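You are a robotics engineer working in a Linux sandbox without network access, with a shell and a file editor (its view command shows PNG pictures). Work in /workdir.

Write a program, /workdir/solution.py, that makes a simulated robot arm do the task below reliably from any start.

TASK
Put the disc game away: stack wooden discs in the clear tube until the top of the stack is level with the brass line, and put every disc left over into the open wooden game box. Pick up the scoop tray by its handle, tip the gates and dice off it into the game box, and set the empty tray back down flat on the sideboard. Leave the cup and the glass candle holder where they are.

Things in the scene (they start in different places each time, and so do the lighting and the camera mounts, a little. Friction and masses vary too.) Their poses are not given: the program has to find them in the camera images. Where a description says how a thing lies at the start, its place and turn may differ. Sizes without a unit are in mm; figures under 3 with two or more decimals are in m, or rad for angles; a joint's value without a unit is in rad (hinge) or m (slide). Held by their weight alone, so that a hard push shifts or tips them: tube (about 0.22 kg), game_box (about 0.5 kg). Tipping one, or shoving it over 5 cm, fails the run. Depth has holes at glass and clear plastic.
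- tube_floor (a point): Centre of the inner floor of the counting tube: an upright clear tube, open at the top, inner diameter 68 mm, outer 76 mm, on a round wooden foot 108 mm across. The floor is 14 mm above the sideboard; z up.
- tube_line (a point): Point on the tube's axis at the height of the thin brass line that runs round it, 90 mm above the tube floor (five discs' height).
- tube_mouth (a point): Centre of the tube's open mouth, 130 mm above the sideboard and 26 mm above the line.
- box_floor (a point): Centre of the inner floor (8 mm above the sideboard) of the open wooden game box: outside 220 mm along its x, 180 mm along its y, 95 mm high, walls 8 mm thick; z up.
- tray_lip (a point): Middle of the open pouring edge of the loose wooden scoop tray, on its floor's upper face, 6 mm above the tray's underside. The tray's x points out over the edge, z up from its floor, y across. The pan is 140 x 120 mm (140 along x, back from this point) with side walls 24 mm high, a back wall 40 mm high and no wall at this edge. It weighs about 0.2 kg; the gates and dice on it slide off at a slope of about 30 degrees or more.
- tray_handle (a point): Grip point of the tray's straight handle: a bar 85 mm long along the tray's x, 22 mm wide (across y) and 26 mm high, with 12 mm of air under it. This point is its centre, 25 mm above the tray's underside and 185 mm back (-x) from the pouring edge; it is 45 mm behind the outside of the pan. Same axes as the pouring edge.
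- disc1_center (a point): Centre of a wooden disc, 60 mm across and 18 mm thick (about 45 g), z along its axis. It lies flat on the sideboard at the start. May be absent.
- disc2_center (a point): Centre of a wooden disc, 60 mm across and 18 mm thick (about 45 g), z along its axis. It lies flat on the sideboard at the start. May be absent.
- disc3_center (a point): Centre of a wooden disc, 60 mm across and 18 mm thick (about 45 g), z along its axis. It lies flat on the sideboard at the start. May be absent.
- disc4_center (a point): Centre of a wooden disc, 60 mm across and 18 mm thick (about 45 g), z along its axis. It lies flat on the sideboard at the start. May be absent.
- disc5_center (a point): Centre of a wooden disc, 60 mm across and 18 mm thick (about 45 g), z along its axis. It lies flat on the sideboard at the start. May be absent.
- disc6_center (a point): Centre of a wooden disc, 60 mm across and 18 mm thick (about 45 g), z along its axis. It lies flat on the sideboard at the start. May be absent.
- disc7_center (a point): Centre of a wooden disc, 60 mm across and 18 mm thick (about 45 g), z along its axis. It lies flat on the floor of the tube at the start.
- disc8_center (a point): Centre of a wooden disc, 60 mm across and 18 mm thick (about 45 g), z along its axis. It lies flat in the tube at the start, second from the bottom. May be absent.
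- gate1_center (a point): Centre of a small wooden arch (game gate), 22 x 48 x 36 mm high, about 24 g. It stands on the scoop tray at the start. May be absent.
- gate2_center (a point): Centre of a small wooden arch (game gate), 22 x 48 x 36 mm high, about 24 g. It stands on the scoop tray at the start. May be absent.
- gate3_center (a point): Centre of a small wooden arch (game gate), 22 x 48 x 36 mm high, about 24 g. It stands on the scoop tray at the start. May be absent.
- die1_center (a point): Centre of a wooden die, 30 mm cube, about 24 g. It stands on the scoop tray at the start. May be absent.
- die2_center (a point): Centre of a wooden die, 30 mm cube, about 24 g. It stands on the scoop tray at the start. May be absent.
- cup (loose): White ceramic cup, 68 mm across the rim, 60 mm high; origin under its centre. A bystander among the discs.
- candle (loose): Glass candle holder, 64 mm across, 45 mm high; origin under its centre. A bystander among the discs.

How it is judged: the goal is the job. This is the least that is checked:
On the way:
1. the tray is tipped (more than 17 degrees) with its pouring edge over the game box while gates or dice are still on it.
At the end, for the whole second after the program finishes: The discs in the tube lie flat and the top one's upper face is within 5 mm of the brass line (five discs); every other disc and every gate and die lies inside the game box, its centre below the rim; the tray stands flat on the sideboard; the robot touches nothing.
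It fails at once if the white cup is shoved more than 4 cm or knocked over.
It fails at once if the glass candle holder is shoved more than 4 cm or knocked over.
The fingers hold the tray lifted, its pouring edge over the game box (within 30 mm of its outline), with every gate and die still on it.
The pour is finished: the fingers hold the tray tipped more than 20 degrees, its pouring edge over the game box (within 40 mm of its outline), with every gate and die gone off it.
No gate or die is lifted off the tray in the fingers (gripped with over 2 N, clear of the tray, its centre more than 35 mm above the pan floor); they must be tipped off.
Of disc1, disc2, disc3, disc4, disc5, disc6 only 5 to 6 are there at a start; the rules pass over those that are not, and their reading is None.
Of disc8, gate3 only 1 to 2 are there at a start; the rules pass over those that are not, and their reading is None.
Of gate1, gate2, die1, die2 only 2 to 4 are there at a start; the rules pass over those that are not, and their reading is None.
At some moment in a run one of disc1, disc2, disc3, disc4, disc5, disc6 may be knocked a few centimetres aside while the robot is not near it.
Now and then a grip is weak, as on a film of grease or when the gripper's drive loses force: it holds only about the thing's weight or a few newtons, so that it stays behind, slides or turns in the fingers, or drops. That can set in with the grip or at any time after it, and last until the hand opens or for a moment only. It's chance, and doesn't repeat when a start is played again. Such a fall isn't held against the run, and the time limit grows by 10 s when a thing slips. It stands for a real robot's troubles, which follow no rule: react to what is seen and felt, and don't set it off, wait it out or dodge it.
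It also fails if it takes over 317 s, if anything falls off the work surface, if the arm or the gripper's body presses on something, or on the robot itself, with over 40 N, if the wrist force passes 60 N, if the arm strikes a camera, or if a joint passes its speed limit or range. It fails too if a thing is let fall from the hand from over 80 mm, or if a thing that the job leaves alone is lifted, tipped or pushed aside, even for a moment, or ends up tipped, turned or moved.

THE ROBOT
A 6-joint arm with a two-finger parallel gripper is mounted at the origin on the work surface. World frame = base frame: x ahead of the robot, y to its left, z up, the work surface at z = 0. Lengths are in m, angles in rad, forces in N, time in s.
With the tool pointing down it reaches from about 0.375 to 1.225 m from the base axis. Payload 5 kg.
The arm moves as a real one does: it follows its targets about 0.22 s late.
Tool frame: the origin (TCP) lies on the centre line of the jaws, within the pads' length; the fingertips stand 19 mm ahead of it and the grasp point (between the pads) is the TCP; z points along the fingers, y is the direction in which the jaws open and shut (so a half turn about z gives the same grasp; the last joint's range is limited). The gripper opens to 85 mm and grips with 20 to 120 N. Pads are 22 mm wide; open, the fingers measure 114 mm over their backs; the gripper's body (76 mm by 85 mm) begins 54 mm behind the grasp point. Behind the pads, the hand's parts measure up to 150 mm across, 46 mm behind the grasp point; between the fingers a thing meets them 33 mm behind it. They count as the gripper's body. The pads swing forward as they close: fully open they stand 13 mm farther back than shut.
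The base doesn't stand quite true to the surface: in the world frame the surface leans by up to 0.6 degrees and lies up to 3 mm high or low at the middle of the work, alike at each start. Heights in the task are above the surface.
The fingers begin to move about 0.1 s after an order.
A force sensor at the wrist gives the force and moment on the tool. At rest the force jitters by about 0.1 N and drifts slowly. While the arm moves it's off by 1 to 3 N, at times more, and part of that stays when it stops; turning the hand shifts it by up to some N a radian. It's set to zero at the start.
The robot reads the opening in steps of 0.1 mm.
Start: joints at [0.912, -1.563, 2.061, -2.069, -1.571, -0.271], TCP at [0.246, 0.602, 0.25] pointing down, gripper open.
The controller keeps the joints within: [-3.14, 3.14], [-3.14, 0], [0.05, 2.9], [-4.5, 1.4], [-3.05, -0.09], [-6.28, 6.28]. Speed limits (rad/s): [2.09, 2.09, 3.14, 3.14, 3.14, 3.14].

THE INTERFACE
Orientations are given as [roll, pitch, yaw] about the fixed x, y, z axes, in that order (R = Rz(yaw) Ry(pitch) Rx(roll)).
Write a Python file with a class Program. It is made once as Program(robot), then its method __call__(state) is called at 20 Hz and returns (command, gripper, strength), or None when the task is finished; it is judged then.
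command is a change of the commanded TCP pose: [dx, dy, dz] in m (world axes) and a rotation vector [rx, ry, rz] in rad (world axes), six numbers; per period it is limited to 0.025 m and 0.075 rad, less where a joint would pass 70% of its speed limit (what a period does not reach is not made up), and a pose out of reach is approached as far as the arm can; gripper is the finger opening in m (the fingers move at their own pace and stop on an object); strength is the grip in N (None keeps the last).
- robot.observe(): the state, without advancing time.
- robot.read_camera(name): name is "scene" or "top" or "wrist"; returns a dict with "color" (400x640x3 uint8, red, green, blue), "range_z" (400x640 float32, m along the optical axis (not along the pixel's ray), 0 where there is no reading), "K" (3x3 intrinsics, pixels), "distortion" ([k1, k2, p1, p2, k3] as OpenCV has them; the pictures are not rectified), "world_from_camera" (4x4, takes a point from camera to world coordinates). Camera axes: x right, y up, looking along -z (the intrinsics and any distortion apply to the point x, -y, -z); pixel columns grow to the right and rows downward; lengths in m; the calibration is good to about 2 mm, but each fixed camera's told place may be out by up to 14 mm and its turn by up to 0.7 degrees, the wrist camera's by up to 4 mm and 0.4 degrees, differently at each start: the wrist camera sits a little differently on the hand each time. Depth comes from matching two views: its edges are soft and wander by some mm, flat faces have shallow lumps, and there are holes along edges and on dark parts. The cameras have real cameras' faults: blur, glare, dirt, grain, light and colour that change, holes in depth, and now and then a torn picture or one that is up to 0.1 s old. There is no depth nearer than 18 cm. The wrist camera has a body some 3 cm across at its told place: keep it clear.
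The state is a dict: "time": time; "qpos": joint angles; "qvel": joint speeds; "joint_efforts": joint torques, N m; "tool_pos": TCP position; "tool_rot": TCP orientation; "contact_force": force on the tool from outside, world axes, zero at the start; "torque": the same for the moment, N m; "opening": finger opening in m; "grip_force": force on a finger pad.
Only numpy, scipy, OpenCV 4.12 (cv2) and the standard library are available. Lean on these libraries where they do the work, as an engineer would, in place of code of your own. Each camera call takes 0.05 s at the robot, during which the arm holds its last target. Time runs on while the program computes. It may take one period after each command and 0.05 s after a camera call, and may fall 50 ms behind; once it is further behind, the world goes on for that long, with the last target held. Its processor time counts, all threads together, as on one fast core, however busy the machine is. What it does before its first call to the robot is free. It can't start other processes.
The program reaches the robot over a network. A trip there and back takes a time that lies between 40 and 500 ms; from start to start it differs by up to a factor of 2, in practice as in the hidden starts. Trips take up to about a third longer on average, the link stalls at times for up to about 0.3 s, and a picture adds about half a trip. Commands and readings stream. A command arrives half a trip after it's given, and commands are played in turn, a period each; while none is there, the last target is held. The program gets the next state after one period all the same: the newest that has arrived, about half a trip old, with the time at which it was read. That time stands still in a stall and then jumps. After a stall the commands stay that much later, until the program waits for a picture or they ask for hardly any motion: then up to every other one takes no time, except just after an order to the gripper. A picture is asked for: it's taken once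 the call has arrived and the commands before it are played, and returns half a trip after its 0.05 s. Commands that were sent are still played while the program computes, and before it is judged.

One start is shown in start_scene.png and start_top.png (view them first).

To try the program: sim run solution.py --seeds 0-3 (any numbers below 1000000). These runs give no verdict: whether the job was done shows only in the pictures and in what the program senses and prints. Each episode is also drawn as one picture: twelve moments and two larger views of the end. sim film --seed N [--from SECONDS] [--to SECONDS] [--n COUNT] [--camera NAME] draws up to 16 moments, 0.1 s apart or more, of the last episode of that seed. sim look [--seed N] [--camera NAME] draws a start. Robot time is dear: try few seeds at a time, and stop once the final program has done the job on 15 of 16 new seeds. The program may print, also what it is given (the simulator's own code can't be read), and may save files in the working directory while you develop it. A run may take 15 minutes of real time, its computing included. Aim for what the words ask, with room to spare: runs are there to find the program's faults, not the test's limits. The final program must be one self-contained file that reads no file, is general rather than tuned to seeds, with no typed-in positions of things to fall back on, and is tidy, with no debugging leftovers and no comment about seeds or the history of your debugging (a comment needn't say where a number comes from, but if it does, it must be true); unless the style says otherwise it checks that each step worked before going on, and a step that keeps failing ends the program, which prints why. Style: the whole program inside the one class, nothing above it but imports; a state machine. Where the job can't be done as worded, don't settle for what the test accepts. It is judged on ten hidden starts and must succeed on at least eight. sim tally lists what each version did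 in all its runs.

View /workdir/start_scene.png

View /workdir/start_top.png

```bash
cd /workdir; ls -la; sim --help; sim run --help; sim look --help; sim film --help; nproc; python3 -c "import numpy, scipy, cv2; print(numpy.__version__, scipy.__version__, cv2.__version__)"; python3 -c "import matplotlib"
```

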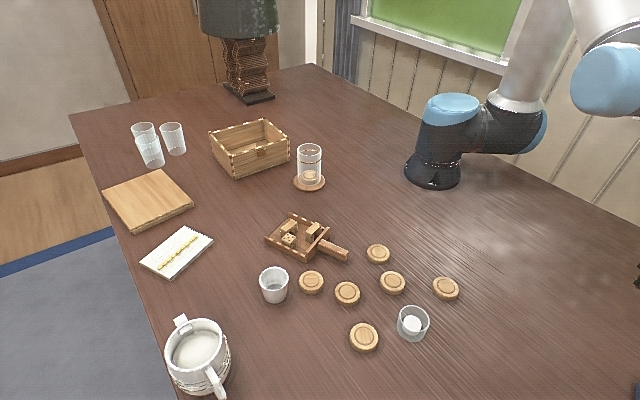

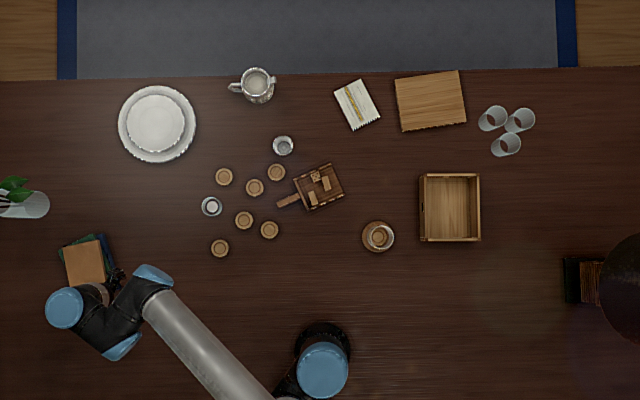

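```text
total 760
drwxr-xr-x  3 agent agent   4096 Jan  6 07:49 .
drwxr-xr-x 23 root  root    4096 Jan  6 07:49 ..
drwxr-xr-x  2 agent agent   4096 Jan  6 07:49 pics
-rw-r--r--  1 agent agent 417184 Jan  1  1970 start_scene.png
-rw-r--r--  1 agent agent 345074 Jan  1  1970 start_top.png
usage: sim [-h] {run,look,film,tally} ...

positional arguments:
  {run,look,film,tally}

options:
  -h, --help            show this help message and exit
usage: sim run [-h] [--seeds SEEDS] [--film] program

positional arguments:
  program

options:
  -h, --help     show this help message and exit
  --seeds SEEDS
  --film
usage: sim look [-h] [--seed SEED] [--camera CAMERA]

options:
  -h, --help       show this help message and exit
  --seed SEED
  --camera CAMERA
usage: sim film [-h] [--seed SEED] [--from START] [--to STOP] [--n N]
                [--camera CAMERA]

options:
  -h, --help       show this help message and exit
  --seed SEED
  --from START
  --to STOP
  --n N
  --camera CAMERA
4
2.3.5 1.16.1 4.12.0
Traceback (most recent call last):
  File "<string>", line 1, in <module>
    import matplotlib
ModuleNotFoundError: No module named 'matplotlib'
```

```bash
cd /workdir; mkdir -p d; cat > cap.py <<'E'
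import numpy as np, pickle, time, os
class Program:
    def __init__(s, robot):
        s.r=robot; s.n=0
    def __call__(s, st):
        print(st)
        out={'st':st}
        for c in ('top','scene','wrist'):
            t=s.r.observe()['time']
            out[c]=s.r.read_camera(c)
            print(c,t,s.r.observe()['time'])
            print({k:v for k,v in out[c].items() if k not in('color','range_z')})
        i=len([f for f in os.listdir('/workdir/d') if f.startswith('s')])
        pickle.dump(out,open('/workdir/d/s%d.pk'%i,'wb'))
        return None
E
time sim run cap.py --seeds 0-1; ls d pics
```

```text
seed 0: ran (2.1 s)
  peaks (forces smoothed over 0.04 s; joint_speed as a share of its limit): {'wrist_N': 0.07, 'joint_speed': 0.0}
  printed:
    {'time': 0.0, 'qpos': array([ 0.91198338, -1.56330905,  2.06123187, -2.06879375, -1.57079996,
           -0.2710434 ]), 'qvel': array([ 7.23322879e-04, -6.00990792e-04, -2.25593687e-03, -4.75803464e-04,
           -2.13314707e-03, -2.69664445e-05]), 'joint_efforts': array([ 3.37491329e-01, -4.22162417e+01, -4.14446437e+01, -4.12892098e+00,
            9.02863966e-03,  7.11866789e-03]), 'tool_pos': array([0.24580904, 0.60172796, 0.25033125]), 'tool_rot': array([ 3.14156918e+00, -7.09050715e-05,  1.18302678e+00]), 'contact_force': array([0., 0., 0.]), 'torque': array([-7.63415985e-05, -1.07415068e-03,  6.49764917e-04]), 'grip_force': 0.0, 'opening': 0.085384}
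    top 0.0 0.1833
    {'K': array([[509.07777778,   0.        , 317.71111111],
           [  0.        , 508.93333333, 201.65555556],
           [  0.        ,   0.        ,   1.        ]]), 'distortion': array([0., 0., 0., 0., 0.]), 'world_from_camera': array([[-0.01305818,  0.99788373, -0.06369886,  0.41255236],
           [-0.99990842, -0.01280517,  0.00437874, -0.00634031],
           [ 0.0035538 ,  0.0637502 ,  0.99795956,  1.74310106],
           [ 0.        ,  0.        ,  0.        ,  1.        ]])}
    scene 0.1833 0.4417
    {'K': array([[341.5 ,   0.  , 317.25],
           [  0.  , 341.5 , 204.75],
           [  0.  ,   0.  ,   1.  ]]), 'distortion': array([0.05, 0.  , 0.  , 0.  , 0.  ]), 'world_from_camera': array([[-0.81768452, -0.38355184,  0.42927847,  0.89739727],
           [ 0.57562466, -0.55376277,  0.6016669 ,  0.5624543 ],
           [ 0.00694799,  0.73907698,  0.67358514,  0.72219827],
           [ 0.        ,  0.        ,  0.        ,  1.        ]])}
    wrist 0.4417 0.7167
    {'K': array([[197.17333333,   0.        , 328.52      ],
           [  0.        , 196.80666667, 204.29333333],
           [  0.        ,   0.        ,   1.        ]]), 'distortion': array([0., 0., 0., 0., 0.]), 'world_from_camera': array([[ 9.25240071e-01,  3.62020510e-01,  1.13454669e-01,
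             2.52181845e-01],
           [-3.79382039e-01,  8.83121539e-01,  2.75981188e-01,
             6.82256292e-01],
           [-2.83411955e-04, -2.98391517e-01,  9.54443514e-01,
             3.74459037e-01],
           [ 0.00000000e+00,  0.00000000e+00,  0.00000000e+00,
             1.00000000e+00]])}
seed 1: ran (2.16 s)
  peaks (forces smoothed over 0.04 s; joint_speed as a share of its limit): {'wrist_N': 0.07, 'joint_speed': 0.0}
  printed:
    {'time': 0.0, 'qpos': array([ 0.91200358, -1.56329054,  2.06120371, -2.06881385, -1.57079426,
           -0.27098998]), 'qvel': array([-0.000668  ,  0.00037979, -0.00195919,  0.00027782,  0.00173847,
            0.00172856]), 'joint_efforts': array([ 3.41324613e-01, -4.22394215e+01, -4.14358949e+01, -4.12629583e+00,
            2.85621994e-02,  1.65091641e-02]), 'tool_pos': array([0.24580916, 0.6017513 , 0.25033958]), 'tool_rot': array([ 3.14156671e+00, -1.01103689e-04,  1.18299356e+00]), 'contact_force': array([0., 0., 0.]), 'torque': array([0.01245002, 0.00829953, 0.0046913 ]), 'grip_force': 0.0, 'opening': 0.085384}
    top 0.0 0.2083
    {'K': array([[509.07777778,   0.        , 317.71111111],
           [  0.        , 508.93333333, 201.65555556],
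           [  0.        ,   0.        ,   1.        ]]), 'distortion': array([0., 0., 0., 0., 0.]), 'world_from_camera': array([[-0.01984755,  0.99727193, -0.07109694,  0.38506357],
           [-0.99978786, -0.02018856, -0.00408098,  0.00729981],
           [-0.00550519,  0.07100086,  0.99746106,  1.75759758],
           [ 0.        ,  0.        ,  0.        ,  1.        ]])}
    scene 0.2083 0.4417
    {'K': array([[341.5 ,   0.  , 317.25],
           [  0.  , 341.5 , 204.75],
           [  0.  ,   0.  ,   1.  ]]), 'distortion': array([0.05, 0.  , 0.  , 0.  , 0.  ]), 'world_from_camera': array([[-8.02808354e-01, -3.98468897e-01,  4.43532732e-01,
             9.03930507e-01],
           [ 5.96237154e-01, -5.36459725e-01,  5.97253899e-01,
             5.43227083e-01],
           [-4.96548657e-05,  7.43931114e-01,  6.68256310e-01,
             6.76263357e-01],
           [ 0.00000000e+00,  0.00000000e+00,  0.00000000e+00,
             1.00000000e+00]])}
    wrist 0.4417 0.775
    {'K': array([[197.17333333,   0.        , 328.52      ],
           [  0.        , 196.80666667, 204.29333333],
           [  0.        ,   0.        ,   1.        ]]), 'distortion': array([0., 0., 0., 0., 0.]), 'world_from_camera': array([[ 9.25240178e-01,  3.62020142e-01,  1.13454971e-01,
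             2.52183759e-01],
           [-3.79381777e-01,  8.83121540e-01,  2.75981545e-01,
             6.82255271e-01],
           [-2.83650650e-04, -2.98391962e-01,  9.54443375e-01,
             3.74459236e-01],
           [ 0.00000000e+00,  0.00000000e+00,  0.00000000e+00,
             1.00000000e+00]])}
2 run
d:
s0.pk
s1.pk

pics:

real	0m12.312s
user	0m0.044s
sys	0m0.012s
```

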